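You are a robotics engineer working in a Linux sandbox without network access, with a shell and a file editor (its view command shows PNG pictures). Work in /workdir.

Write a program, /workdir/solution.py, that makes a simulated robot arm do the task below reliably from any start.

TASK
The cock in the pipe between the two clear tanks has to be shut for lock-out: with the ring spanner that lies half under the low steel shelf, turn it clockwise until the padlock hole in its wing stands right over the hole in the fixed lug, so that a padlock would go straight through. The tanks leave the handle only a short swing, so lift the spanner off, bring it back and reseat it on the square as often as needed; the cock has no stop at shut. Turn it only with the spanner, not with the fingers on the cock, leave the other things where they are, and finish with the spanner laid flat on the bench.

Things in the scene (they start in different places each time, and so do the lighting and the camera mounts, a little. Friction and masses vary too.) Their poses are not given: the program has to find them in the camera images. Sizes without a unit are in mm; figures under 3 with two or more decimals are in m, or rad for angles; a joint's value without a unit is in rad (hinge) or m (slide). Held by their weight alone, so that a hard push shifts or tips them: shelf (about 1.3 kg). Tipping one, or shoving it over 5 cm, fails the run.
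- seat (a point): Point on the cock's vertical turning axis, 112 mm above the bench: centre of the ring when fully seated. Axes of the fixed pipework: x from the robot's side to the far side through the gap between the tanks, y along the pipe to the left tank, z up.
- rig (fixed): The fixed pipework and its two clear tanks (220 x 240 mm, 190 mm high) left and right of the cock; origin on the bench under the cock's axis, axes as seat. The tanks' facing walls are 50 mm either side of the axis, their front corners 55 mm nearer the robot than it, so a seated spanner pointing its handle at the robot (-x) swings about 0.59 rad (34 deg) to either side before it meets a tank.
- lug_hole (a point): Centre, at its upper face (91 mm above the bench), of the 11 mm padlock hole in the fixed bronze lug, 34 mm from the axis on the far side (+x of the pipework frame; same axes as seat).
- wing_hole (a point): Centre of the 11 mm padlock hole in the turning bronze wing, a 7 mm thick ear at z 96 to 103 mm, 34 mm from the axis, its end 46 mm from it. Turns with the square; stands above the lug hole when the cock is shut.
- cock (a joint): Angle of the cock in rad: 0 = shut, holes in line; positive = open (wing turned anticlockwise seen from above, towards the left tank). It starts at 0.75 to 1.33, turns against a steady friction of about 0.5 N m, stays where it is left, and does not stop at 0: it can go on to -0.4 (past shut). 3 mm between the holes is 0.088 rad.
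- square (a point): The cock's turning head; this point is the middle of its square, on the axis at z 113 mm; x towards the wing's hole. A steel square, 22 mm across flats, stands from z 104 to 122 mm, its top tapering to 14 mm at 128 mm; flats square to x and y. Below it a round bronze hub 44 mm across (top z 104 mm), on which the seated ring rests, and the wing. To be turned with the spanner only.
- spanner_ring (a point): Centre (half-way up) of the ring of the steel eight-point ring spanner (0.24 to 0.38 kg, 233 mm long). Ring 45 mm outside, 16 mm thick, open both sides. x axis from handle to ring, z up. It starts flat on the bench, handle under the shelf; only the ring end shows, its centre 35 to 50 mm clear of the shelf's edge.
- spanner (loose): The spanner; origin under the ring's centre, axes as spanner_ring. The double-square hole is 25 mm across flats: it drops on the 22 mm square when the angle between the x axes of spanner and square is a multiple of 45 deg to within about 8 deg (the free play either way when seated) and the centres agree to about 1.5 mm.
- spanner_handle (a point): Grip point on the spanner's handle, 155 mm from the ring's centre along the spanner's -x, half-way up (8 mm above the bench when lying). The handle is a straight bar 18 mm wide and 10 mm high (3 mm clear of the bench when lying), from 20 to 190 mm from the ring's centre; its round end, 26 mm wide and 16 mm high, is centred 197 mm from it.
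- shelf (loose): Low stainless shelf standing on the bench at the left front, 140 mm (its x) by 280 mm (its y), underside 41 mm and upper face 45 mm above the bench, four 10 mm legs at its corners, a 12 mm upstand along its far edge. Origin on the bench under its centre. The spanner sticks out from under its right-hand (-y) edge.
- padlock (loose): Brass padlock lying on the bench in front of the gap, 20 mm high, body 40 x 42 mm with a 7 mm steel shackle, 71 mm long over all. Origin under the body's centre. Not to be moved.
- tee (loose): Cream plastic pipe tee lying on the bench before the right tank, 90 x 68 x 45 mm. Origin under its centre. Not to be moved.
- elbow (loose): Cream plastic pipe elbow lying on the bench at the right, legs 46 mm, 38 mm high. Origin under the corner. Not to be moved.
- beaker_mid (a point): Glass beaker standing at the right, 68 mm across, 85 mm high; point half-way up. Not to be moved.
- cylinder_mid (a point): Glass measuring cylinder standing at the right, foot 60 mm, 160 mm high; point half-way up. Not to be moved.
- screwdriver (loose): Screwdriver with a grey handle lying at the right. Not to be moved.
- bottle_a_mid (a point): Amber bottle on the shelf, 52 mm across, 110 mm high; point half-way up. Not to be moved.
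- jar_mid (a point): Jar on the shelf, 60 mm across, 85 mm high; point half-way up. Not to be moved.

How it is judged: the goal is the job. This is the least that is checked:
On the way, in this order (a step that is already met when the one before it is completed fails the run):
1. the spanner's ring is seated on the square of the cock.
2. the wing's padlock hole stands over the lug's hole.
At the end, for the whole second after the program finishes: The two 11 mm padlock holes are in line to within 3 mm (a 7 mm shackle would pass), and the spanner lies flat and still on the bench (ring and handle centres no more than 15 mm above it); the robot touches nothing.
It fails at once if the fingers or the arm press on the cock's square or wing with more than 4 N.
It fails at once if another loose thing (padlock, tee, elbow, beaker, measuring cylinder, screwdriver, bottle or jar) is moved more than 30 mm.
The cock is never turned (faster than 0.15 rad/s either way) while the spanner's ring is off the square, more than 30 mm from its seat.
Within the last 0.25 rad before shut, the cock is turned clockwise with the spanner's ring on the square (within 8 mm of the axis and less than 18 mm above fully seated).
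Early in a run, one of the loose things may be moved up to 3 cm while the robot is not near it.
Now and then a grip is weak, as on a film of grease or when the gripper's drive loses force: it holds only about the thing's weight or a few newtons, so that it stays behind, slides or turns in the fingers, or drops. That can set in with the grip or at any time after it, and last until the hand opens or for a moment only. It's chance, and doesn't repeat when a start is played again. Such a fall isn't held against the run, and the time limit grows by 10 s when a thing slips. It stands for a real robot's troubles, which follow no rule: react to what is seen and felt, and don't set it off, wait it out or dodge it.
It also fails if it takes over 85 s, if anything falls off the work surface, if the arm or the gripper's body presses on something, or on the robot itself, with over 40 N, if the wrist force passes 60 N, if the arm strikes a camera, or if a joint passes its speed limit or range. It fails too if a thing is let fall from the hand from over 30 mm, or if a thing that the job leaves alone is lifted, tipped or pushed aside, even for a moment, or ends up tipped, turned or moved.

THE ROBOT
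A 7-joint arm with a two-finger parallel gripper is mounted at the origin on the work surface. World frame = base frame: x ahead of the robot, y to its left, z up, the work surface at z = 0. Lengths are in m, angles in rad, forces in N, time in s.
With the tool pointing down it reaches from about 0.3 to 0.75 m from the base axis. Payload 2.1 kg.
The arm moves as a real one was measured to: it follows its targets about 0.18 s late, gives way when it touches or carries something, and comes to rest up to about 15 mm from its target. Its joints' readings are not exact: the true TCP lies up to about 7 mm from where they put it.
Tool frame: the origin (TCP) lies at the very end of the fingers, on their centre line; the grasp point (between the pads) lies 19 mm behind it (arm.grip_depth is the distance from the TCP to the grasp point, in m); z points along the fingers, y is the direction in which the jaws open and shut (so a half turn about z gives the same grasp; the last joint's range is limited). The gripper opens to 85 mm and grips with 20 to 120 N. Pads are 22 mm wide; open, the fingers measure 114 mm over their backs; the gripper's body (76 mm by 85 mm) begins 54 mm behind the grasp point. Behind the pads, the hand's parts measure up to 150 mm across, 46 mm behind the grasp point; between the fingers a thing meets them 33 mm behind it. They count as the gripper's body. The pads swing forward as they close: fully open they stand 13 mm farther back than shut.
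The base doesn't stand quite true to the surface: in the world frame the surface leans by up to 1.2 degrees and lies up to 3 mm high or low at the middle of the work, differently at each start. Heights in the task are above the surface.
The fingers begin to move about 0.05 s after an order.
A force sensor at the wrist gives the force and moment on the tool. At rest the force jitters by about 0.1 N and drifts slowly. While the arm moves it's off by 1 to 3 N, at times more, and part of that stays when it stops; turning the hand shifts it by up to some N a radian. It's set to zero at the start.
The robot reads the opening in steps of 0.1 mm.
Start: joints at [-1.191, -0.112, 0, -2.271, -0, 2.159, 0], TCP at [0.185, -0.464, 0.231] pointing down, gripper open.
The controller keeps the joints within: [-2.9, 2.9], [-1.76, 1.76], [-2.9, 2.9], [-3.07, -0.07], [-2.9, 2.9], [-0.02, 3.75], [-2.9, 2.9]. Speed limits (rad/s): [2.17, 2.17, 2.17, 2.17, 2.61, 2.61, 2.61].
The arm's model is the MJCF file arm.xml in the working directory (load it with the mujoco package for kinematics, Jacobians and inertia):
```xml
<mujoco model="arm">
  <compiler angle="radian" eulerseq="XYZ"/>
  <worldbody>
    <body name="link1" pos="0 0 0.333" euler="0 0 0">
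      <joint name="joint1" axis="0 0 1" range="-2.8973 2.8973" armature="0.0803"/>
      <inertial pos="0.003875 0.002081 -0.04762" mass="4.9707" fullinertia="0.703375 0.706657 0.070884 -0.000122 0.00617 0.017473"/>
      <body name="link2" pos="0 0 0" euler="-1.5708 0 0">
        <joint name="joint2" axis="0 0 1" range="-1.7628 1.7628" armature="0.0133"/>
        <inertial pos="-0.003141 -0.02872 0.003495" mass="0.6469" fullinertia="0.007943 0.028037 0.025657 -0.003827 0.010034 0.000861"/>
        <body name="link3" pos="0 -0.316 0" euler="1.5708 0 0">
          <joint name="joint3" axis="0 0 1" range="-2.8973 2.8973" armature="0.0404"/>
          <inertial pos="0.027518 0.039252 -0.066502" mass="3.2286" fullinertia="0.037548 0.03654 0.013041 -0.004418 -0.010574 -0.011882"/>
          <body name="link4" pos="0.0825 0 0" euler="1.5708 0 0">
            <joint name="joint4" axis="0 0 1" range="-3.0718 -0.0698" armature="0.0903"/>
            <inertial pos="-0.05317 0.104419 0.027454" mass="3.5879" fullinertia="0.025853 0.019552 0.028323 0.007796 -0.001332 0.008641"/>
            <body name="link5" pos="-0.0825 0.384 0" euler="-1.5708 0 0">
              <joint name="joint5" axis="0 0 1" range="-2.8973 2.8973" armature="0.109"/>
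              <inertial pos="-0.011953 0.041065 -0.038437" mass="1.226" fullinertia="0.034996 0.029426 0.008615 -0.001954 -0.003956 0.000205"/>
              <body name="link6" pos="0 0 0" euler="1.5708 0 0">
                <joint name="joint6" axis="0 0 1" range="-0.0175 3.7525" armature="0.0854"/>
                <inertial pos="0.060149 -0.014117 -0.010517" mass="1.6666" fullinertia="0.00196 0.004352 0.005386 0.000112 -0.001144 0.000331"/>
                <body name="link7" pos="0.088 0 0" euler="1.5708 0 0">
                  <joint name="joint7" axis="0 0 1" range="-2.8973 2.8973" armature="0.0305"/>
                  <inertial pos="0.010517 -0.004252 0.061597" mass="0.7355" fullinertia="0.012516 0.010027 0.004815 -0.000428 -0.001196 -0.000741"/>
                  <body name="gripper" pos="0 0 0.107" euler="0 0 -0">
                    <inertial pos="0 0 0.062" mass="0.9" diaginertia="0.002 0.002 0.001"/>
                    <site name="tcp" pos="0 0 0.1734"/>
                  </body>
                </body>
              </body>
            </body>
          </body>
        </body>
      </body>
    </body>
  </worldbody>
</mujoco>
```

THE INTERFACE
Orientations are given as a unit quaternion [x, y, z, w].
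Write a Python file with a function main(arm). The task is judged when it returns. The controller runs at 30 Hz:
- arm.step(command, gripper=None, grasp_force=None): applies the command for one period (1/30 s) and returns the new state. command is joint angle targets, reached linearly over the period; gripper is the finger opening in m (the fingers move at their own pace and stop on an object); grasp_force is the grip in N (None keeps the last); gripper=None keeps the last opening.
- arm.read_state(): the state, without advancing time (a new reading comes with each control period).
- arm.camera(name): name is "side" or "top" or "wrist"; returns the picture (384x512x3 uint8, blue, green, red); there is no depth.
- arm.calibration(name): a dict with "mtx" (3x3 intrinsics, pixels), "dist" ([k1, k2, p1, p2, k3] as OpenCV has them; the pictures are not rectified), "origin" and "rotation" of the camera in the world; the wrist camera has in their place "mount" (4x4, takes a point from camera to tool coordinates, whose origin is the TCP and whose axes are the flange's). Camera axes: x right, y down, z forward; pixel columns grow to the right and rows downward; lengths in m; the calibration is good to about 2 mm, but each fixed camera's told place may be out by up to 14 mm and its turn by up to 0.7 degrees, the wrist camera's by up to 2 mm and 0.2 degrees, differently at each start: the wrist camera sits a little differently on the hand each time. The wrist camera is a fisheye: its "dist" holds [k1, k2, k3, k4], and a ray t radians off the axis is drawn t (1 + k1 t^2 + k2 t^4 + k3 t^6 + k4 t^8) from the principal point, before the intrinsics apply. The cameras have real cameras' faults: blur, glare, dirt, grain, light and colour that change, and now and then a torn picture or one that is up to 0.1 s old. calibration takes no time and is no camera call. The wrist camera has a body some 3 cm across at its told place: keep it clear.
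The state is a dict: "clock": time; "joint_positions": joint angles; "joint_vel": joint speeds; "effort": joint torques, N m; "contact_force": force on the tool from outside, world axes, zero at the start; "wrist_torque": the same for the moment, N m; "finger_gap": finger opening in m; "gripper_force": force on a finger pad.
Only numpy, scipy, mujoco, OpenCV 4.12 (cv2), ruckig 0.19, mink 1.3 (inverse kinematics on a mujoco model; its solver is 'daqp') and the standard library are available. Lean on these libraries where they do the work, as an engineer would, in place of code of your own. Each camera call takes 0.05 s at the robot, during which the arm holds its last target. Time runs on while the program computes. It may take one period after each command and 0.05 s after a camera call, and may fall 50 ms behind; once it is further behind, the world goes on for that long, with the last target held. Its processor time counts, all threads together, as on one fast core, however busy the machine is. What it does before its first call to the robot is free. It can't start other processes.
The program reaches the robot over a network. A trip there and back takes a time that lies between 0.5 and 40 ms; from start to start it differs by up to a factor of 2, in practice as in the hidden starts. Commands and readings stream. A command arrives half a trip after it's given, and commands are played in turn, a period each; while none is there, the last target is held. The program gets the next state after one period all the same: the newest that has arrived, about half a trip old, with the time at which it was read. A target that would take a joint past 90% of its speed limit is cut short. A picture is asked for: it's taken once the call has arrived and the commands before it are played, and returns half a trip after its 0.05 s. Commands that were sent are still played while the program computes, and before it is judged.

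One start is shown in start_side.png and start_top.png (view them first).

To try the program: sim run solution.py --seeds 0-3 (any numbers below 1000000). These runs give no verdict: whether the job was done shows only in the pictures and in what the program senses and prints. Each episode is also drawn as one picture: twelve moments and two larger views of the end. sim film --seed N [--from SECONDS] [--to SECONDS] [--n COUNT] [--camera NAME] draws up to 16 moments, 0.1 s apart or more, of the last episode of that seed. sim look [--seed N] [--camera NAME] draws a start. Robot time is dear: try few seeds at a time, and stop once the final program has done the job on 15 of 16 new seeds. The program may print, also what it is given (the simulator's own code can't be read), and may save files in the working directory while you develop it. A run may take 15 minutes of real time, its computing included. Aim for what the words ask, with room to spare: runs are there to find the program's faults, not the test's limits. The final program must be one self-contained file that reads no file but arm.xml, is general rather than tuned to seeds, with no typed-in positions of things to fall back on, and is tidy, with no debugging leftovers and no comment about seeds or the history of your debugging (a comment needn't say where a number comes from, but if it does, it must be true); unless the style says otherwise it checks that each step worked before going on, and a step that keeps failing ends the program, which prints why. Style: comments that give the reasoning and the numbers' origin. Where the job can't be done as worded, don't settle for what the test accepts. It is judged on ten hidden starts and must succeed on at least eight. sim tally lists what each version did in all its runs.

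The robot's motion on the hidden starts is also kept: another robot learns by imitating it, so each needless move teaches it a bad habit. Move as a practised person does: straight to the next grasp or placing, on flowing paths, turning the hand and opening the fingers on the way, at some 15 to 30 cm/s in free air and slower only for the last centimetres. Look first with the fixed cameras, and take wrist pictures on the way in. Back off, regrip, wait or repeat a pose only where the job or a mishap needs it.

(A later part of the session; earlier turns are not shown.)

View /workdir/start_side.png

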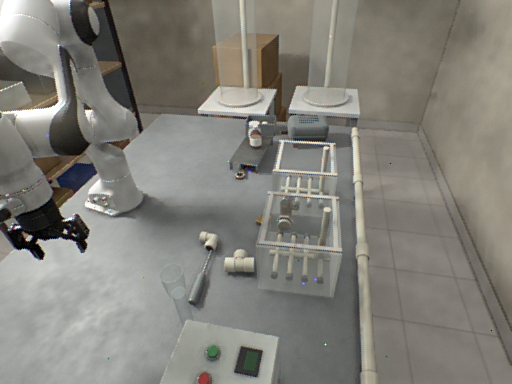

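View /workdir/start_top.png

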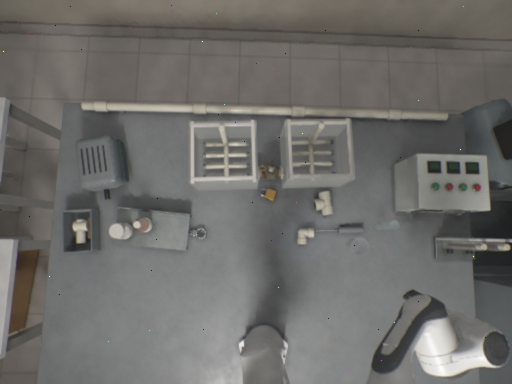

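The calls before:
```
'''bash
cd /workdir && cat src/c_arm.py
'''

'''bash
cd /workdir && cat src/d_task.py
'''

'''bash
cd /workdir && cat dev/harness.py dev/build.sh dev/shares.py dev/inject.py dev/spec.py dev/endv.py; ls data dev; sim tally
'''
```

```text

# ------------------------------------------------------------------------------- the arm

PERIOD = 1 / 30
POINTING_DOWN = np.diag([1.0, -1.0, -1.0])

# The arm acts as a spring and damper in the joints plus another at the flange, with friction.
# These values reproduce its logged free moves to about 0.2 N m.  Joint 5 hardly moved in those
# logs and is given the friction of joint 6.
JOINT_K, JOINT_D = np.diag([40.0, 30, 50, 25, 35, 25, 10]), np.diag([4.0, 6, 5, 5, 3, 2, 1])
FLANGE_K, FLANGE_D = np.diag([400.0] * 3 + [15] * 3), np.diag([37.0] * 3 + [2] * 3)
DRY_FRICTION = np.array([0.75, 1.1, 0.65, 1.15, 0.5, 0.5, 0.42])
VISCOUS_FRICTION = np.array([1.0, 0.5, 0.8, 1.0, 0.7, 0.7, 0.4])
TORQUE_BIAS = np.array([0, -0.35, -0.3, -0.1, 0, 0.08, -0.12])

# True joint angles less the readings.  Fitted to 81 wrist views of the cock and the ring from
# different poses, which then agree to 0.15 mm; one set served for every scene tried.  Joint 7's
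# alone would put the ring 8 mm off the square.
JOINT_OFFSETS = np.array([0, -0.004, 0.0023, -0.005, 0.012, -0.0086, -0.057])


class Leg:
    """A straight, jerk-limited displacement of a pose from rest to rest."""

    def __init__(self, change, speed, turn_rate):
        self.change, self.time = change, 0.0
        shift, turn = np.linalg.norm(change[:3]) + 1e-6, np.linalg.norm(change[3:]) + 1e-6
        request = ruckig.InputParameter(1)
        request.target_position = [1.0]
        request.max_velocity = [min(speed / shift, turn_rate / turn)]
        request.max_acceleration = [min(0.8 / shift, 3.5 / turn)]
        request.max_jerk = [min(4.0 / shift, 18.0 / turn)]
        self.profile = ruckig.Trajectory(1)
        ruckig.Ruckig(1).calculate(request, self.profile)

    @property
    def time_left(self):
        return self.profile.duration - self.time

    def still_to_go(self):
        return (1 - self.profile.at_time(self.time)[0][0]) * self.change


class Brake:
    """Stands in for the legs under way and runs their velocity out evenly at 1.2 m/s^2."""

    def __init__(self, velocity):
        self.velocity, self.time = velocity, 0.0
        self.duration = max(np.linalg.norm(velocity[:3]) / 1.2, np.linalg.norm(velocity[3:]) / 5) + 1e-6

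    @property
    def time_left(self):
        return self.duration - self.time

    def still_to_go(self):
        return self.velocity * self.time_left ** 2 / (2 * self.duration)


class Robot:
    """Moves a work point with the hand pointing down, and reads the senses.

    A pose is (x, y, z, yaw, pitch) of the work point, which lies `reach` ahead of the TCP: the
    TCP itself for the bare hand, the ring once the spanner is held.  Legs that overlap in time
    are added up, which rounds the corners and lets a correction join a move under way.
    """

    def __init__(self, arm):
        self.arm = arm
        self.model = mujoco.MjModel.from_xml_path("arm.xml")
        self.data = mujoco.MjData(self.model)
        self.state = arm.read_state()
        joints = self.joints
        self.ik = mink.Configuration(self.model, joints)
        self.hand_task = mink.FrameTask("tcp", "site", 1.0, 1.0)
        # Elbow up and forearm unrolled; with the hand pitched they share the sideways tilt.
        self.elbow_task = mink.PostureTask(self.model, [0, 0, 0.004, 0, 0.004, 0, 0])
        self.elbow_task.set_target(np.zeros(7))
        self.wrist_calibration = arm.calibration("wrist")

        self.reach, self.legs = 0.0, []
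        self.goal = self.pose() * (1, 1, 1, 1, 0)
        self.planned = deque([joints] * 3, 3)
        self.forces = deque([np.zeros(3)] * 5, 5)       # the latest readings at the wrist
        self.trim = np.zeros(7)         # integral action, N m
        self.soft = False               # True in contact: the arm's own springs give way
        self.load = 0.0                 # weight carried, N
        self.opening = self.grip_force = None
        self.watch = None               # called every period; may raise Slip

    @property
    def joints(self):
        return self.state["joint_positions"] + JOINT_OFFSETS

    def tool(self, joints=None):
        self.data.qpos[:] = self.joints if joints is None else joints
        mujoco.mj_kinematics(self.model, self.data)
        return self.data.site_xpos[0].copy(), self.data.site_xmat[0].reshape(3, 3).copy()

    def pose(self):
        """Where the work point is, by the joints' readings."""
        position, axes = self.tool()
        x, y, z = axes[:, 0]
        return np.append(position + self.reach * axes[:, 0], [np.arctan2(y, x), np.arcsin(z)])

    def steady_force(self):
        """The wrist force without its jitter and the spikes of a first touch."""
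        return np.median(self.forces, 0)

    def reference(self):
        """Where the work point is meant to be now."""
        return self.goal - sum(leg.still_to_go() for leg in self.legs)

    def set_reach(self, reach):
        self.goal[:3] += (reach - self.reach) * heading(*self.goal[3:])
        self.reach = reach

    def tick(self):
        """One control period: the target is set off by what the lag and friction would take."""
        for leg in self.legs:
            leg.time += PERIOD
        self.legs = [leg for leg in self.legs if leg.time_left > 0]
        pose = self.reference()
        self.hand_task.set_target(mink.SE3.from_rotation_and_translation(
            mink.SO3.from_matrix(attitude(*pose[3:]) @ POINTING_DOWN),
            pose[:3] - self.reach * heading(*pose[3:])))
        for _ in range(2):
            self.ik.integrate_inplace(
                mink.solve_ik(self.ik, [self.hand_task, self.elbow_task], 1.0, "daqp", 1e-6), 1.0)
        self.planned.append(self.ik.q)
        earlier, last, joints = self.planned
        speed = (joints - last) / PERIOD
        acceleration = np.clip((joints - 2 * last + earlier) / PERIOD ** 2, -5, 5)

        self.tool(joints)
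        mujoco.mj_comPos(self.model, self.data)
        mujoco.mj_makeM(self.model, self.data)
        jacobian, inertial = np.zeros((6, 7)), np.zeros(7)
        mujoco.mj_jacBody(self.model, self.data, jacobian[:3], jacobian[3:], self.model.nbody - 1)
        mujoco.mj_mulM(self.model, self.data, inertial, acceleration)
        stiffness = JOINT_K + jacobian.T @ FLANGE_K @ jacobian
        damping = JOINT_D + np.diag(VISCOUS_FRICTION) + jacobian.T @ FLANGE_D @ jacobian

        # The reading in hand answers to the plan of about three periods ago.
        error = earlier - speed * PERIOD - self.joints
        if self.soft:
            error[:] = 0
        # The feedback gains were tuned on a simulation of this model: about 1 mm at rest.
        if abs(speed).max() < 0.1:      # at speed the error is mostly a matter of timing
            self.trim = np.clip(self.trim + 1.5 * PERIOD * stiffness @ error,
                                -DRY_FRICTION / 2, DRY_FRICTION / 2)
        torque = (damping @ speed + inertial + TORQUE_BIAS + self.trim + self.load * jacobian[2]
                  + 0.85 * DRY_FRICTION * np.tanh((speed + 3 * error) / 0.012))
        target = joints + np.linalg.solve(stiffness, torque) + 0.7 * error
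        self.state = self.arm.step(target - JOINT_OFFSETS, self.opening, self.grip_force)
        self.forces.append(self.state["contact_force"])
        if np.linalg.norm(self.steady_force()) > 30:        # the run's limit is 40
            raise Failure("the hand has run into something")
        if self.watch:
            self.watch()

    def move(self, position, yaw=None, pitch=None, speed=0.28, turn_rate=1.3, overlap=0.0, until=None):
        """Go to a pose; returns `overlap` seconds early so that the next move can blend in.

        Stops short and returns True as soon as `until()` holds.
        """
        target = np.append(position, [self.goal[3] if yaw is None else yaw,
                                      self.goal[4] if pitch is None else pitch])
        self.legs.append(Leg(target - self.goal, speed, turn_rate))
        self.goal = target
        return self.run(overlap, until)

    def run(self, overlap=0.0, until=None):
        while any(leg.time_left > overlap for leg in self.legs):
            self.tick()
            if until and until():
                self.halt()
                return True
        return False

    def lower_to_contact(self, position, force):
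        """Sink slowly until pushed up with `force`; False if `position` is reached first."""
        self.soft = True
        touched = self.move(position, speed=0.028, until=lambda: self.forces[-1][2] > force)
        self.soft = False
        return touched

    def halt(self):
        """Give up the legs under way and come to rest."""
        here = self.reference()
        for leg in self.legs:
            leg.time += 1e-3
        brake = Brake((self.reference() - here) / 1e-3)
        self.goal, self.legs = here + brake.still_to_go(), [brake]

    def wait(self, seconds, until=None):
        for _ in range(round(seconds / PERIOD)):
            self.tick()
            if until and until():
                return True
        return False

    def look(self, in_hand=False):
        """A wrist view, placed by the joints' readings around the time it was taken.

        With `in_hand` it is placed about the TCP instead, with x ahead and z up.
        """
        before = self.joints
        image = self.arm.camera("wrist")
        self.state = self.arm.read_state()
        position, axes = ((np.zeros(3), POINTING_DOWN) if in_hand
                          else self.tool((before + self.joints) / 2))
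        mount = self.wrist_calibration["mount"]
        return View(image, self.wrist_calibration, axes @ mount[:3, :3],
                    position + axes @ mount[:3, 3])

    def camera_offset(self, yaw):
        """Where the wrist camera stands from the TCP, seen from above."""
        return attitude(yaw) @ POINTING_DOWN @ self.wrist_calibration["mount"][:3, 3] * (1, 1, 0)

    def look_from_top(self):
        """The median of three pictures, which thins the grain and drops a torn one."""
        calibration = self.arm.calibration("top")
        a, b, c = (self.arm.camera("top") for _ in range(3))
        image = np.maximum(np.minimum(a, b), np.minimum(np.maximum(a, b), c))
        return View(image, calibration, Rotation.from_quat(calibration["rotation"]).as_matrix(),
                    calibration["origin"])
```

```text


# -------------------------------------------------------------------------------- the job

OVER_TANKS = TANK_Z + 0.04  # fingertip height for passing over the tanks
RING_OPENING, BAR_OPENING = 0.064, 0.040        # some 10 mm to spare on either side
LOOSE_OPENING = 2 * BAR_HALF - 0.0002           # a few N on the bar: it can pivot and slide
# The grip lies as near the spanner's balance (about 92 mm from the ring, by its volumes) as
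# lets the hand's body pass the tanks' corners with 15 mm to spare.
GRIP_AT = 0.140
TIP_CLEARANCE = 0.002       # fingertips above the bench: the pads then cover the whole bar
# The handle ends 210 mm from the ring, which starts at least 35 mm out: this leaves 30 mm.
DRAW = 0.205
SWING = 0.48                # of the 0.59 that the tanks allow: 8 mm to spare at their corners
# How far the hand leads the cock it is driving: the ring's free play (0.148 by its geometry)
# and the give of grip and contacts.  The sum was measured with the wrist camera.
LEAD = 0.19
REACH_BIAS = 0.002          # the taper showed the ring this much further out than the dot implies
HOVER = TIP_Z - HUB_Z + 0.014                   # the ring's height over its seat when clear
SHUT_ENOUGH = 0.05          # 1.7 mm between the holes, of the 3 mm allowed


def pad_setback(gap):
    """How far the pads stand back from shut: the arc of a 57 mm link, 13 mm when fully open."""
    return 0.0569 - np.sqrt(0.05715 ** 2 - (gap / 2 - 0.0051) ** 2)


def at_height(point, z):
    return np.array([point[0], point[1], z])


def search_pattern(t):
    """A spiral with turns 4 mm apart (the taper catches 5 mm), rocked by half the free play."""
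    return np.append(0.003 * t * heading(4.7 * t), 0.07 * np.sin(3 * t))


@dataclass
class Lying:
    """Where the spanner lies."""
    grip: np.ndarray        # where the fingertips go to take the handle
    yaw: float
    pitch: float = 0.0      # more than 0 if its ring rests on something

    @classmethod
    def by_dot(cls, dot, yaw, pitch=0.0):
        bar = dot + attitude(yaw, pitch) @ (TAIL_AT - GRIP_AT, 0, -RING_H / 2)
        # Off the bench the fingers can reach past the bar, which covers the error in its height.
        return cls(bar - (0.012 if pitch else RING_H / 2 - TIP_CLEARANCE) * UP, yaw, pitch)

    @property
    def flat(self):
        return self.pitch == 0

    @property
    def hand_pitch(self):
        """Leaning back keeps the hand off the tanks; much more would line up joints 5 and 7."""
        return min(self.pitch, 0.2)


class Job:
    def __init__(self, robot):
        self.robot = robot
        self.cock = None
        self.cock_touched = False       # since it was last seen
        self.bench = 0.0                # height of the bench, as felt at the ring
        self.home = None                # the spanner's place once drawn out: known to be free
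        self.hold = None                # how the handle's end shows in the hand: x, y, yaw
        self.gap = None                 # the finger gap as gripped
        self.shifted = False            # the spanner has moved in the fingers at the cock
        self.seat = None                # work point with the ring seated

    def run(self):
        robot = self.robot
        top = robot.look_from_top()
        rig, rig_yaw = find_rig(top)
        rings, padlock = find_ring_candidates(top, rig, rig_yaw), find_padlock(top, rig, rig_yaw)
        robot.opening = RING_OPENING
        self.cock = Cock(rig, rig_yaw, np.nan)
        self.inspect_cock(first=True)
        top_error = (rig - self.cock.base) * (1, 1, 0)      # much the same all over its picture
        ring = self.approach_ring([guess - top_error for guess in rings])
        spanner = self.home = self.draw_out(ring, padlock - top_error)
        self.slide_to_handle(spanner)

        for _ in range(5):
            spanner = self.use_spanner(spanner)
            if self.cock_touched and spanner.flat:
                self.inspect_cock(first=False)
            if abs(self.cock.angle) < SHUT_ENOUGH and spanner.flat:
                print(f"shut: the holes are {abs(self.cock.angle) * HOLE_ARM * 1000:.1f} mm apart "
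                      "and the spanner lies on the bench")
                return
            spanner = self.return_to_handle(spanner)
        raise Failure("the job is still not done after five goes with the spanner")

    def use_spanner(self, spanner):
        """From open fingers round the handle to the spanner let go; returns where it lies."""
        try:
            self.take_handle()
            if not spanner.flat:
                return self.lay_down_loose(tilt=spanner.pitch - spanner.hand_pitch)
            self.note_hold()
            self.carry_to_cock()
            if not self.turn_shut():
                print("the grip is too weak to lift the ring off: taking a new one")
                return self.leave_on_cock()
            return self.lay_down()
        except Slip as slip:
            print(f"{slip} at {self.robot.state['clock']:.1f} s")
            self.robot.halt()
            return self.lay_down_loose()

    # ---- looking at the cock

    def inspect_cock(self, first):
        """Measure the cock from above, where depth errors matter least."""
        robot, guess = self.robot, self.cock
        # An error in the camera's mount cancels between this look and the look at the held
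        # spanner as far as the hand's yaw is the same, so the first look turns towards that.
        yaw = guess.rig_yaw - 0.5 if first else robot.goal[3]
        spot = guess.base - 0.025 * heading(guess.rig_yaw) - robot.camera_offset(yaw)
        self.fly_to(spot, yaw)
        robot.wait(0.1)
        reach, angles = ((0.045, np.arange(0.68, 1.45, 0.08)) if first
                         else (0.012, np.arange(-0.45, 1.45, 0.08)))
        sightings = []
        for _ in range(6):          # two must agree, as a picture may be torn or old
            new = measure_cock(robot.look(), guess, reach, angles, with_lug=first)
            if new is None:
                continue
            for old in sightings:
                if (np.linalg.norm((new.base - old.base)[:2]) < 0.001
                        and abs(new.angle - old.angle) < 0.03):
                    self.cock = Cock((new.base + old.base) / 2, (new.rig_yaw + old.rig_yaw) / 2,
                                     (new.wing_yaw + old.wing_yaw) / 2)
                    self.cock_touched = False
                    print(f"the cock stands at {self.cock.angle:.3f} rad")
                    return
            sightings.append(new)
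        raise Failure("the wrist camera cannot make out the cock")

    def fly_to(self, spot, yaw, overlap=0.0):
        """Take the empty hand to above `spot`, at a height that clears the tanks."""
        if self.robot.goal[2] < TANK_Z:
            self.robot.move(at_height(self.robot.goal, OVER_TANKS), pitch=0.0, overlap=0.55)
        self.robot.move(at_height(spot, OVER_TANKS), yaw, overlap=overlap)

    # ---- getting the spanner

    def approach_ring(self, guesses):
        """Come down round the ring until the fingertips feel the bench; returns the ring."""
        robot = self.robot
        yaw = -np.pi / 2            # the ring points out from under the shelf's -y edge
        for guess in guesses:
            self.fly_to(guess, yaw, overlap=0.5)
            # The picture is taken half-way down, on a line that stops short above the shelf.
            # The reach covers the top camera's error and a thing shifted 3 cm meanwhile.
            robot.move(at_height(guess, 0.07), speed=0.22, overlap=0.5)
            ring = self.sight_ring(guess, 0.055, yaw)
            if ring is not None:
                break
        else:
            raise Failure("the wrist camera does not find the spanner's ring")
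        # A small correction joins the descent; a large one must be made above the shelf's level.
        above = self.ring_grip(ring, 0.07)
        robot.move(above, ring[3], overlap=np.inf if np.linalg.norm(above - robot.goal[:3]) < 0.015 else 0.3)
        robot.move(self.ring_grip(ring, 0.012), speed=0.2, overlap=0.2)
        self.feel_bench()
        self.bench = robot.pose()[2] + pad_setback(RING_OPENING)
        return np.append(at_height(ring, self.bench), ring[3])

    def sight_ring(self, guess, reach, yaw):
        """Look for the ring; if the picture is a bad one, again from rest."""
        for _ in range(3):
            ring = measure_ring(self.robot.look(), guess, reach, yaw)
            if ring is not None:
                return ring
            self.robot.run()
        return None

    @staticmethod
    def ring_grip(ring, z):
        """5 mm out from the ring's centre: further from the shelf, still over its widest."""
        return at_height(ring[:3] + 0.005 * heading(ring[3]), z)

    def feel_bench(self):
        """The bench's height is uncertain by more than the bar is thick, so it is felt for."""
        if not self.robot.lower_to_contact(at_height(self.robot.goal, -0.03), 4):
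            raise Failure("the fingers do not meet the bench")

    def draw_path(self, ring, padlock):
        """Where to draw the ring: straight out, or bent towards the robot if that is crowded.

        A bent path keeps the handle passing through the same point of the shelf's edge.
        """
        pivot = ring[:3] - 0.04 * heading(ring[3])
        for yaw in ring[3] - np.arange(0, 0.5, 0.02):
            end = pivot + (0.04 + DRAW) * heading(yaw)
            way = np.linspace(ring[:3], end, 10)
            # The open fingers take 47 mm, the padlock 50 mm, and it may have been shifted 30 mm.
            # The tanks stand 55 mm before the axis and the hand's knuckles take 75 mm.
            if (np.linalg.norm((way - padlock)[:, :2], axis=1).min() > 0.13
                    and (self.cock.base - end) @ heading(self.cock.rig_yaw) > 0.17):
                break
        return np.append(end, yaw)

    def draw_out(self, ring, padlock):
        """Draw the spanner from under the shelf by its ring."""
        robot = self.robot
        end, height = self.draw_path(ring, padlock), self.bench + 0.002

        def lost():                 # the fingers close in once the 45 mm ring slides out
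            return robot.state["finger_gap"] < 0.037

        for _ in range(4):
            robot.move(self.ring_grip(ring, height), ring[3], overlap=0.08)
            self.close(60)
            if not lost():
                robot.move(self.ring_grip(end, height + 0.002), end[3], speed=0.22, until=lost)
            slipped = lost()
            self.release(RING_OPENING)
            here = at_height(robot.goal, self.bench)
            ring = None if slipped else self.sight_ring(here, 0.02, robot.goal[3])
            if ring is None:
                print("the ring stayed behind")
                robot.move(here + 0.07 * UP)
                ring = self.sight_ring(here - 0.04 * heading(robot.goal[3]), 0.09, robot.goal[3])
                if ring is None:
                    raise Failure("the ring is lost from sight")
                robot.move(self.ring_grip(ring, self.bench + 0.07), ring[3], overlap=0.25)
            if (end - ring)[:3] @ heading(end[3]) < 0.018:
                grip = ring[:3] - GRIP_AT * heading(ring[3])
                return Lying(at_height(grip, self.bench + TIP_CLEARANCE), ring[3])
        raise Failure("the spanner does not come out from under the shelf")

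    def slide_to_handle(self, spanner):
        """The open fingers straddle the spanner, so they can run along it to the handle."""
        robot = self.robot
        robot.move(spanner.grip + 0.006 * UP, spanner.yaw, overlap=0.45)
        robot.opening = BAR_OPENING
        robot.run(overlap=0.25)
        robot.move(spanner.grip)

    def close(self, force):
        """Shut the fingers and wait until they have stopped."""
        robot = self.robot
        robot.opening, robot.grip_force = 0.0, force
        robot.wait(0.5, until=lambda: robot.state["gripper_force"] > 0.9 * force)

    def release(self, opening):
        robot = self.robot
        robot.watch, robot.load, robot.soft, robot.opening = None, 0.0, False, opening
        robot.set_reach(0.0)
        robot.wait(0.6, until=lambda: robot.state["finger_gap"] > opening - 0.004)

    # ---- holding the spanner

    def take_handle(self):
        """Grip the handle as hard as the hand can, as its weight pulls to one side."""
        robot = self.robot
        for _ in range(3):
            self.close(120)
            self.watch_loss()
            if robot.state["gripper_force"] > 100:
                break
            print("the grip is weak: taking a new one")
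            self.release(BAR_OPENING)
        else:
            raise Failure("the gripper does not come up to force")
        robot.load = 3.0            # the weight of the mean of 0.24 and 0.38 kg

    def note_hold(self):
        """See where the handle sits in the fingers, which tells how far ahead the ring is."""
        robot = self.robot
        for _ in range(3):
            self.hold = self.sight_hold()
            if self.hold is not None:
                break
        else:
            raise Slip("the handle's end is not where it should be")
        robot.set_reach(TAIL_AT + self.hold[0] + REACH_BIAS)
        self.gap, robot.watch = robot.state["finger_gap"], self.watch_grip

    def watch_loss(self):
        if self.robot.state["finger_gap"] < 0.004:      # the squeezed bar reads 11 to 14 mm
            raise Slip("the spanner is not in the fingers")

    def watch_grip(self):
        """In a sound grip the finger gap is steady to 0.2 mm."""
        if abs(self.robot.state["finger_gap"] - self.gap) > 0.0007:
            raise Slip("the grip has given way")

    def sight_hold(self):
        """The dot's x and y in the hand and the stripe's heading; None if they do not show.

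        The dot's depth as seen wanders by 2 mm with the light, but its line of sight does not,
        so it is placed where that line meets the level at which the dot ought to be.
        """
        view = self.robot.look(in_hand=True)
        expected = np.array([GRIP_AT - TAIL_AT, 0, RING_H - TIP_CLEARANCE])
        tail = measure_tail(view, expected, 0.014, 0)
        if tail is None:
            return None
        ray = tail[:3] - view.origin
        return np.append((view.origin + ray * (expected[2] - view.origin[2]) / ray[2])[:2], tail[3])

    def hold_changed(self):
        """Whether the spanner has moved in the fingers since it was last found to have.

        The wrist force cannot tell that from its own errors in motion; the handle's end, right
        under the camera, can.  The camera stands 20 mm to the side, so a tilt that lowers the
        ring by 12 mm shows as 0.8 mm sideways.
        """
        for _ in range(2):
            hold = self.sight_hold()
            if (hold is not None and self.hold is not None
                    and np.all(abs(hold - self.hold) < (0.0015, 0.0008, 0.025))):
                return False
        self.hold = hold
        return True

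    def check_hold(self):
        if self.hold_changed():
            raise Slip("the spanner has moved in the fingers")

    def gap_mouth(self, z):
        """A place for the ring just before the gap, from which it can enter or turn away."""
        return at_height(self.cock.base - 0.10 * heading(self.cock.rig_yaw), z)

    def carry_to_cock(self):
        robot = self.robot
        if self.seat is None:
            # Neither the bench's height felt 0.3 m away nor the depth seen is good to better
            # than 5 mm here; their mean serves until the seat has been felt.
            level = (self.cock.base[2] + self.bench) / 2
            self.seat = at_height(self.cock.base, level + HUB_Z + TIP_CLEARANCE)
        hover = self.seat + HOVER * UP
        # A weak grip shows as soon as the weight comes on, while the ring is still by the bench.
        lifted = robot.goal[2] + 0.025
        robot.move(at_height(robot.goal, hover[2]), overlap=np.inf)
        robot.wait(1.0, until=lambda: robot.pose()[2] > lifted)
        self.check_hold()
        robot.run(overlap=0.45)
        yaw = self.cock.rig_yaw + self.plan_stroke(self.cock.angle)[0]
        robot.move(self.gap_mouth(hover[2]), yaw, overlap=0.6)
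        self.check_hold()
        robot.move(hover, overlap=0.05)

    # ---- turning the cock

    @staticmethod
    def plan_stroke(angle):
        """The handle's first and last angle to the rig, and the cock's angle after the stroke.

        The last stroke has the spanner in line with the wing; the free play lets it be seated
        a little short of that.  From further open, a stroke one notch back comes first.
        """
        if angle < SWING + 0.08:
            return min(angle, SWING), -LEAD * np.sign(angle), 0.0
        return min(angle - NOTCH, SWING), -SWING, NOTCH - SWING + LEAD

    def turn_shut(self):
        """Work the strokes; False if the ring is left on the square because it will not lift.

        A slip here does not end the stroke in hand: the ring is safest on the square, where its
        own weight takes it, and the pads turn it even without friction.
        """
        robot, angle = self.robot, self.cock.angle
        robot.watch, self.cock_touched, self.shifted = self.watch_loss, True, False
        while angle != 0:
            first, last, angle = self.plan_stroke(angle)
            robot.move(self.seat + HOVER * UP, self.cock.rig_yaw + first, overlap=0.05)
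            self.shifted = self.hold_changed()
            try:
                self.seat_ring()
                self.stroke(self.cock.rig_yaw + last)
                self.shifted |= self.hold_changed()
                if not self.lift_off():
                    return False
            except Miss as miss:
                print(f"{miss}: laying the spanner down for another look")
                self.shifted |= not self.lift_off()
                angle = 0
            if self.shifted:
                raise Slip("the spanner has moved in the fingers")
        return True

    def seat_ring(self):
        """Lower the ring under a light push, giving way to the side as the taper leads it.

        If it comes to rest on top of the square, it is spiralled and rocked until it drops.
        """
        robot = self.robot
        robot.move(at_height(self.seat, robot.goal[2]), overlap=np.inf)
        robot.soft = True
        velocity, heights, caught = np.zeros(3), deque(maxlen=8), None
        for tick in range(round(9 / PERIOD)):
            # The sensor's zero wanders as the hand turns: it is taken in the first, free 6 mm.
            if tick <= 7:
                free = robot.steady_force()
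            force = robot.forces[-1] - free
            side = np.linalg.norm(force[:2])
            # 4 mm/s per N is well inside what an arm of 1 N/mm with 0.1 s of delay keeps stable.
            wanted = np.append(0.004 * force[:2] * max(0, 1 - 0.7 / (side + 1e-6)),
                               -0.035 * np.clip(1 - force[2] / 3.5, -0.3, 1))
            velocity += 0.5 * (wanted - velocity)
            robot.goal[:3] += velocity * PERIOD
            if caught is not None:
                t = (tick - caught[0]) * PERIOD
                robot.goal[:4] += search_pattern(t) - search_pattern(t - PERIOD)
            robot.tick()

            heights.append(robot.pose()[2])
            resting = force[2] > 2 and side < 1.5 and tick > 8 and heights[0] - heights[-1] < 0.001
            if self.shifted and (resting or heights[-1] < self.seat[2]):
                return              # the ring's height is no longer known: the stroke will tell
            # On the square's tip or taper the ring would stand 18 to 24 mm above its seat.
            if resting and heights[-1] < self.seat[2] + 0.012:
                self.seat = robot.pose()[:3]
                return
            if heights[-1] < self.seat[2] - 0.014:
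                self.shifted = self.hold_changed()      # a weak grip gives instead of pushing back
                if not self.shifted:
                    raise Miss("the ring went down beside the square")
            if resting and caught is None:
                print("the ring rests on top of the square: feeling for it")
                caught = tick, heights[-1]
            elif caught is not None and heights[-1] < caught[1] - 0.003:
                caught = None
        raise Miss("the ring does not go down on the square")

    def stroke(self, yaw):
        """Swing the handle about the seat, then ease back into the free play to unload it."""
        robot = self.robot
        way, torques = np.sign(yaw - robot.goal[3]), []

        def record():               # the cock's resistance, about the ring
            side_force = robot.state["contact_force"] @ heading(robot.goal[3] + np.pi / 2)
            torques.append(way * (robot.reach * side_force - robot.state["wrist_torque"][2]))

        # The yielding arm stops about 0.01 rad short.
        robot.move(self.seat - 0.002 * UP, yaw + 0.01 * way, turn_rate=0.7, until=record)
        robot.wait(0.1)
        driving = np.median(torques[-12:])
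        robot.move(robot.goal[:3], yaw - 0.11 * way, until=record)
        mark(f"torque {driving - np.median(torques[-4:]):.2f}")
        if driving - np.median(torques[-4:]) < 0.15:        # the cock takes about 0.5 N m
            raise Miss("the cock gave no resistance")

    def lift_off(self):
        """Lift the ring clear; False if the spanner turns in the fingers instead."""
        robot = self.robot
        if robot.state["gripper_force"] < 60:
            return False
        robot.move(at_height(robot.goal, self.seat[2] + HOVER), speed=0.12, overlap=0.12)
        robot.soft = False
        return not self.hold_changed()

    def leave_on_cock(self):
        """Let go with the ring on the square, having first let the handle's end down to the bench.

        Let go level, the spanner would tip there by itself.  It tips about the hub's rim, and
        its end, 188 mm from that and 104 mm up, reaches the bench at 0.58 rad.
        """
        robot, yaw = self.robot, self.robot.goal[3]
        robot.soft = True
        robot.move(self.seat, speed=0.1, overlap=0.15)
        robot.set_reach(0.0)
        robot.watch, robot.opening = None, LOOSE_OPENING
        rim = self.seat - TIP_CLEARANCE * UP - HUB_R * heading(yaw)

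        def pushed():
            return robot.steady_force()[2] > 7

        for pitch in (0.2, 0.4, 0.58):
            spanner = Lying.by_dot(rim + attitude(yaw, pitch) @ (HUB_R - TAIL_AT, 0, RING_H), yaw, pitch)
            if not pushed():
                robot.move(spanner.grip, pitch=spanner.hand_pitch, speed=0.07, overlap=0.2, until=pushed)
        robot.run(until=pushed)
        self.release(BAR_OPENING)
        return spanner

    # ---- putting the spanner down

    def lay_down(self):
        """Back out of the gap and lay the spanner where it was picked up."""
        robot, home = self.robot, self.home
        self.gap, robot.watch = robot.state["finger_gap"], self.watch_grip
        place, height = home.grip + robot.reach * heading(home.yaw), robot.goal[2]
        robot.move(self.gap_mouth(height), overlap=0.35)
        robot.move(at_height(place, height), home.yaw, overlap=0.5)
        self.check_hold()
        robot.move(place + 0.012 * UP, overlap=0.2)
        robot.watch = None
        robot.move(place, speed=0.05)
        return self.let_go()

    def lay_down_loose(self, tilt=0.0):
        """Lay down a spanner that may hang at any angle in the fingers, or find a lost one.

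        `tilt` is how far its ring is known to point up in the hand.
        """
        robot, home = self.robot, self.home
        robot.set_reach(0.0)
        robot.soft, robot.watch = False, self.watch_loss
        along = heading(home.yaw)
        try:
            robot.run()
            if np.linalg.norm((robot.goal[:3] - home.grip)[:2]) > 0.03 or tilt:
                # High enough for the ring, hanging 160 mm down, to clear the things on the bench.
                robot.move(at_height(robot.goal, OVER_TANKS), pitch=0.0, speed=0.15, overlap=0.3)
                ring_place = home.grip + GRIP_AT * along
                robot.move(at_height(ring_place, OVER_TANKS), home.yaw, -tilt, speed=0.2,
                           turn_rate=0.9, overlap=0.3)
                # The hand swings down about the ring's place: at whatever angle the spanner
                # hangs, the ring lands about there and the handle is folded down after it.
                for angle in np.radians([90, 67, 45, 22]):
                    robot.move(ring_place - GRIP_AT * np.cos(angle) * along
                               + (GRIP_AT + RING_R) * np.sin(angle) * UP, speed=0.15, overlap=0.3)
            robot.move(at_height(home.grip, min(robot.goal[2], home.grip[2] + 0.02)), home.yaw,
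                       speed=0.15, overlap=0.2)
            robot.lower_to_contact(home.grip, 6)
        except Slip:
            robot.halt()
            return self.search()
        robot.opening = LOOSE_OPENING       # an end that is still up sinks gently
        robot.wait(0.3)
        return self.let_go()

    def let_go(self):
        """Open the fingers and see that the spanner lies where it should."""
        robot = self.robot
        robot.load = 0.0
        robot.move(robot.goal[:3] + 0.004 * UP, overlap=np.inf)
        self.release(BAR_OPENING)
        return self.sight_flat(self.home) or self.search()

    def sight_flat(self, guess):
        """The spanner if its end shows about where expected, at the height of a flat one."""
        dot = at_height(guess.grip - (TAIL_AT - GRIP_AT) * heading(guess.yaw), self.bench + RING_H)
        for _ in range(2):
            tail = measure_tail(self.robot.look(), dot, 0.025, guess.yaw)
            if tail is not None and abs(tail[2] - dot[2]) < 0.012:
                return Lying.by_dot(at_height(tail, dot[2]), tail[3])
        return None

    def search(self):
        """Find a spanner that has fallen, looking down from above where it was lost."""
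        robot = self.robot
        self.release(0.085)
        centre, yaw = at_height(robot.goal, self.bench), robot.goal[3]
        for ahead in (0.05, -0.05):
            spot = centre + ahead * heading(yaw)
            self.fly_to(spot, yaw)
            robot.wait(0.15)
            found = find_spanner(robot.look(), spot - 0.09 * heading(yaw))
            if found is not None:
                pitch = found[4] if found[4] > 0.07 else 0.0        # the fit is good to about 0.04
                return Lying.by_dot(found[:3], wrap(found[3]), pitch)
        raise Failure("the fallen spanner is not to be seen")

    def return_to_handle(self, spanner):
        """Bring the open fingers round the handle again."""
        robot = self.robot
        robot.opening = BAR_OPENING
        if robot.goal[2] > TANK_Z:
            above = spanner.grip + 0.05 * attitude(spanner.yaw, spanner.hand_pitch)[:, 2]
            self.fly_to(above, spanner.yaw, overlap=0.3)
            robot.move(above, pitch=spanner.hand_pitch)
            if spanner.flat:
                spanner = self.sight_flat(spanner) or spanner
        if not spanner.flat:
            robot.move(spanner.grip, pitch=spanner.hand_pitch, speed=0.08,
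                       until=lambda: robot.steady_force()[2] > 5)
            robot.wait(0.15)
            return spanner
        if np.linalg.norm((robot.goal[:3] - spanner.grip)[:2]) > 0.005 or abs(robot.goal[4]) > 0.01:
            clear = max(robot.goal[2], self.bench + 0.025)      # shift over the bar, not against it
            robot.move(at_height(robot.goal, clear), overlap=0.15)
            robot.move(at_height(spanner.grip, clear), spanner.yaw, 0.0, overlap=0.15)
        robot.move(at_height(spanner.grip, min(robot.goal[2], self.bench + 0.012)), spanner.yaw,
                   overlap=0.15)
        self.feel_bench()
        robot.move(at_height(robot.goal, robot.pose()[2] + pad_setback(BAR_OPENING) + TIP_CLEARANCE))
        robot.wait(0.15)
        return spanner


def main(arm):
    try:
        Job(Robot(arm)).run()
    except Failure as failure:
        print(f"stopped: {failure}")
```

```text
import pickle as _pk
LOG=dict(ticks=[],looks=[],marks=[],top=[])
def mark(t):LOG['marks'].append((len(LOG['ticks']),t));NOTE.append(t)
NOTE=[]
_fit=fit_outline
def fit_outline(*a):
    r=_fit(*a);NOTE.append('%d:%.2f'%(len(r[0]),r[1])) if r[1]<.95 else 0;return r
def _wrap(name,after):
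    f=getattr(Job,name)
    def g(s,*a,**k):
        LOG['marks'].append((len(LOG['ticks']),name));r=f(s,*a,**k);t=after(s,a,r)
        if t:NOTE.append(t)
        return r
    setattr(Job,name,g)
_mm=lambda v:str(np.round(np.asarray(v)*1e3,1).tolist())
_wrap('approach_ring',lambda s,a,r:'ring-top %s ring %s cock %s'%(_mm(r[:2]-a[0][0][:2]),_mm(r),_mm([*s.cock.base,s.cock.rig_yaw])))
_wrap('draw_path',lambda s,a,r:'bend %.2f'%(r[3]-a[0][3]))
_wrap('seat_ring',lambda s,a,r:'seat %s'%_mm(s.robot.pose()[:3]-s.cock.base-(HUB_Z+TIP_CLEARANCE)*UP))
_wrap('carry_to_cock',lambda s,a,r:'hold %s'%_mm(s.hold))
_wrap('sight_hold',lambda s,a,r:'h-' if r is None else 'h%s'%_mm(r-s.hold) if s.hold is not None and np.any(abs(r-s.hold)>(.0007,.0004,.013)) else 0)
for _n in 'take_handle stroke lift_off leave_on_cock lay_down lay_down_loose let_go search return_to_handle inspect_cock draw_out'.split():_wrap(_n,lambda s,a,r:0)
_tick,_look,_top,_main=Robot.tick,Robot.look,Robot.look_from_top,main
def _t(s):
    try:_tick(s)
    finally:LOG['ticks'].append((s.reference(),s.pose(),s.state,s.reach))
def _l(s,*a,**k):
    v=_look(s,*a,**k);LOG['looks'].append((len(LOG['ticks']),v.image.astype(np.uint8),v.rotation,v.origin,s.state));LOG['cal']=s.wrist_calibration;return v
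def _p(s):
    v=_top(s);LOG['top'].append((v.image.astype(np.uint8),s.arm.calibration('top')));return v
Robot.tick,Robot.look,Robot.look_from_top=_t,_l,_p
def main(arm):
    n='data/r%s_%05d.pkl'%(TAG,arm.calibration('top')['origin'][0]*1e7%1e5);print(n);np.set_printoptions(precision=4,suppress=True,linewidth=170)
    try:_main(arm)
    finally:print(' '.join(NOTE));_pk.dump(LOG,open(n,'wb'))
cd /workdir; cat src/[a-d]_*.py > solution.py; (cat solution.py; echo "TAG='$1'"; cat dev/harness.py $2) > dev/run.py
import sys,pickle,glob;sys.path.insert(0,'dev')
exec(open('src/a_head.py').read()+open('src/b_vision.py').read())
of=fit_outline;S=[]
def fit_outline(*a):
    r=of(*a);S.append(r[1]);return r
rng=np.random.default_rng(0);R=[];C=[];RS=[]
for f in sorted(glob.glob('data/rc_*')+glob.glob('data/rb_*')):
    L=pickle.load(open(f,'rb'));vs=[View(im,L['cal'],Q,o) for n,im,Q,o,s in L['looks']]
    c=vs[0].origin*(1,1,0)+(.025,0,0)
    for d in ((-.1,0),(.1,0),(0,.12),(0,-.12),(-.15,.1)):
        measure_cock(vs[0],Cock(c+(*d,0),0,0),.045,np.arange(.68,1.45,.08),True);C.append(S[-1])
        measure_cock(vs[0],Cock(c+(*d,0),0,0),.012,np.arange(-.45,1.45,.08),False);C.append(S[-1])
        measure_ring(vs[2],vs[2].origin*(1,1,0)+(*d,0)+(0,-.06,0),.055,-1.57);R.append(S[-1])
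    measure_cock(vs[0],Cock(c,0,0),.045,np.arange(-.3,.4,.08),True);C.append(S[-1]);print(round(S[-1],2),end=' ')
print(np.sort(C)[-8:].round(2),np.sort(R)[-8:].round(2))
# development only: emulate a weak or lost grip by overriding the gripper order
_m2=main
class Faulty:
    def __init__(s,arm,spec):s.a=arm;s.spec=spec;s.t0=None;s.done=False
    def __getattr__(s,n):return getattr(s.a,n)
    def step(s,q,g,f):
        name,nth,delay,gap,dur=s.spec;t=s.a.read_state()['clock']
        if s.t0 is None and sum(m[1]==name for m in LOG['marks'])>=nth:s.t0=t+delay;print('inject',s.spec,'at',round(s.t0,1))
        if s.t0 is not None and t>s.t0 and not s.done:
            if g>0 or t>s.t0+dur:s.done=True
            else:g=gap
        return s.a.step(q,g,f)
def main(arm):
    spec=SPECS[int(arm.calibration('top')['origin'][0]*1e7%1e5)]
    _m2(Faulty(arm,spec))
SPECS={6425:('stroke',1,.5,.0179,99),34347:('lift_off',1,0,.06,.3),84540:('lift_off',2,.3,.0179,99)}
import sys,pickle,glob;sys.path.insert(0,'dev')
exec(open('src/a_head.py').read()+open('src/b_vision.py').read())
of=fit_outline;last=[0]
def fit_outline(v,fn,*a):
    r=of(v,fn,*a);last[0]=(fn(r[0]),r[1]);return r
T=[]
for f in sorted(sum([glob.glob(a) for a in sys.argv[1:]],[])):
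    L=pickle.load(open(f,'rb'));vs=[View(im,L['cal'],R,o) for n,im,R,o,s in L['looks']]
    if len(vs)<8:continue
    rig,yaw=find_rig(View(L['top'][0][0],L['top'][0][1],Rotation.from_quat(L['top'][0][1]['rotation']).as_matrix(),L['top'][0][1]['origin']))
    c=measure_cock(vs[0],Cock(rig,yaw,0),.045,np.arange(.68,1.45,.08),True) or measure_cock(vs[1],Cock(rig,yaw,0),.045,np.arange(.68,1.45,.08),True);v=vs[-1];e=measure_cock(v,c,.012,np.arange(-.45,1.45,.08),False)
    g=(np.mgrid[0:320,0:320]-160)*-.00025;P=np.dstack([g[0]+.015,g[1],0*g[0]])@attitude(c.rig_yaw).T+(e or c).base+WING_Z*UP
    o=v.sample(P);o=np.ascontiguousarray((255*np.clip(o/np.percentile(o,99),0,1)**.8).astype(np.uint8));cv2.line(o,(160,0),(160,40),(0,255,0),1)
    cv2.putText(o,'%s %.3f s%.2f'%(f[5:-4],e.angle if e else 9,last[0][1]),(3,312),0,.55,(0,255,255),1);T.append(o)
while len(T)%4:T.append(T[0]*0)
cv2.imwrite('pics/o.png',np.vstack([np.hstack(T[i:i+4]) for i in range(0,len(T),4)]))
data:
obs.pkl
p0_1799220139396.pkl
p0_1799220139605.pkl
p0_1799220140607.pkl
p0_1799220141197.pkl
p0_1799220151677.pkl
p0_1799220151936.pkl
p0_1799220153974.pkl
p0_1799220155167.pkl
p1_655954.pkl
p1_675946.pkl
p1_684102.pkl
p2_641913.pkl
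p2_689098.pkl
p2_697289.pkl
ra_01551.pkl
ra_84540.pkl
rb_06425.pkl
rb_34347.pkl
rb_68366.pkl
rb_84540.pkl
rc_06425.pkl
rc_34347.pkl
rc_60797.pkl
rc_82798.pkl
rd_06425.pkl
rd_34347.pkl
rd_68366.pkl
rd_82798.pkl
rd_84540.pkl
re_06425.pkl
re_34347.pkl
re_68366.pkl
re_84540.pkl
rf_06425.pkl
rf_34347.pkl
rf_84540.pkl

dev:
build.sh
ed.py
endv.py
fake.py
harness.py
id.py
id2.py
inject.py
kin.py
lib.py
ortho.py
ortho2.py
probe0.py
probe1.py
probe2.py
run.py
shares.py
sheet.py
sheet2.py
spec.py
t1.py
t2.py
t3.py
t4.py
t5.py
t6.py
t7.py
t8.py
t9.py
tails.py
tr.py
v1.py
v2.py
vis.py
version 1, dev/probe0.py: 8 runs, on seeds 0-7; peak wrist force 0 N, highest fall 0 mm, largest shift of a thing to be left alone 0 mm
version 2, dev/probe1.py: 4 runs, on seeds 0-3; peak wrist force 38 N, highest fall 0 mm, largest shift of a thing to be left alone 0 mm
version 3, dev/probe2.py: 3 runs, on seeds 3-5; peak wrist force 2 N, highest fall 0 mm, largest shift of a thing to be left alone 0 mm
version 4, dev/run.py: 2 runs, on seeds 3-4; peak wrist force 19 N, highest fall 1 mm, largest shift of a thing to be left alone 0 mm
version 5, dev/run.py: 4 runs, on seeds 0-3; peak wrist force 14 N, highest fall 0 mm, largest shift of a thing to be left alone 0 mm
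version 6, dev/run.py: 4 runs, on seeds 0-1,6-7; peak wrist force 27 N, highest fall 1 mm, largest shift of a thing to be left alone 0 mm
version 7, dev/run.py: 5 runs, on seeds 0-3,6; peak wrist force 50 N, highest fall 90 mm, largest shift of a thing to be left alone 78 mm
version 8, dev/run.py: 4 runs, on seeds 0-3; peak wrist force 12 N, highest fall 0 mm, largest shift of a thing to be left alone 7 mm
version 9, dev/run.py: 3 runs, on seeds 0-1,3; peak wrist force 12 N, highest fall 0 mm, largest shift of a thing to be left alone 0 mm
The program as it stands hasn't run.
```

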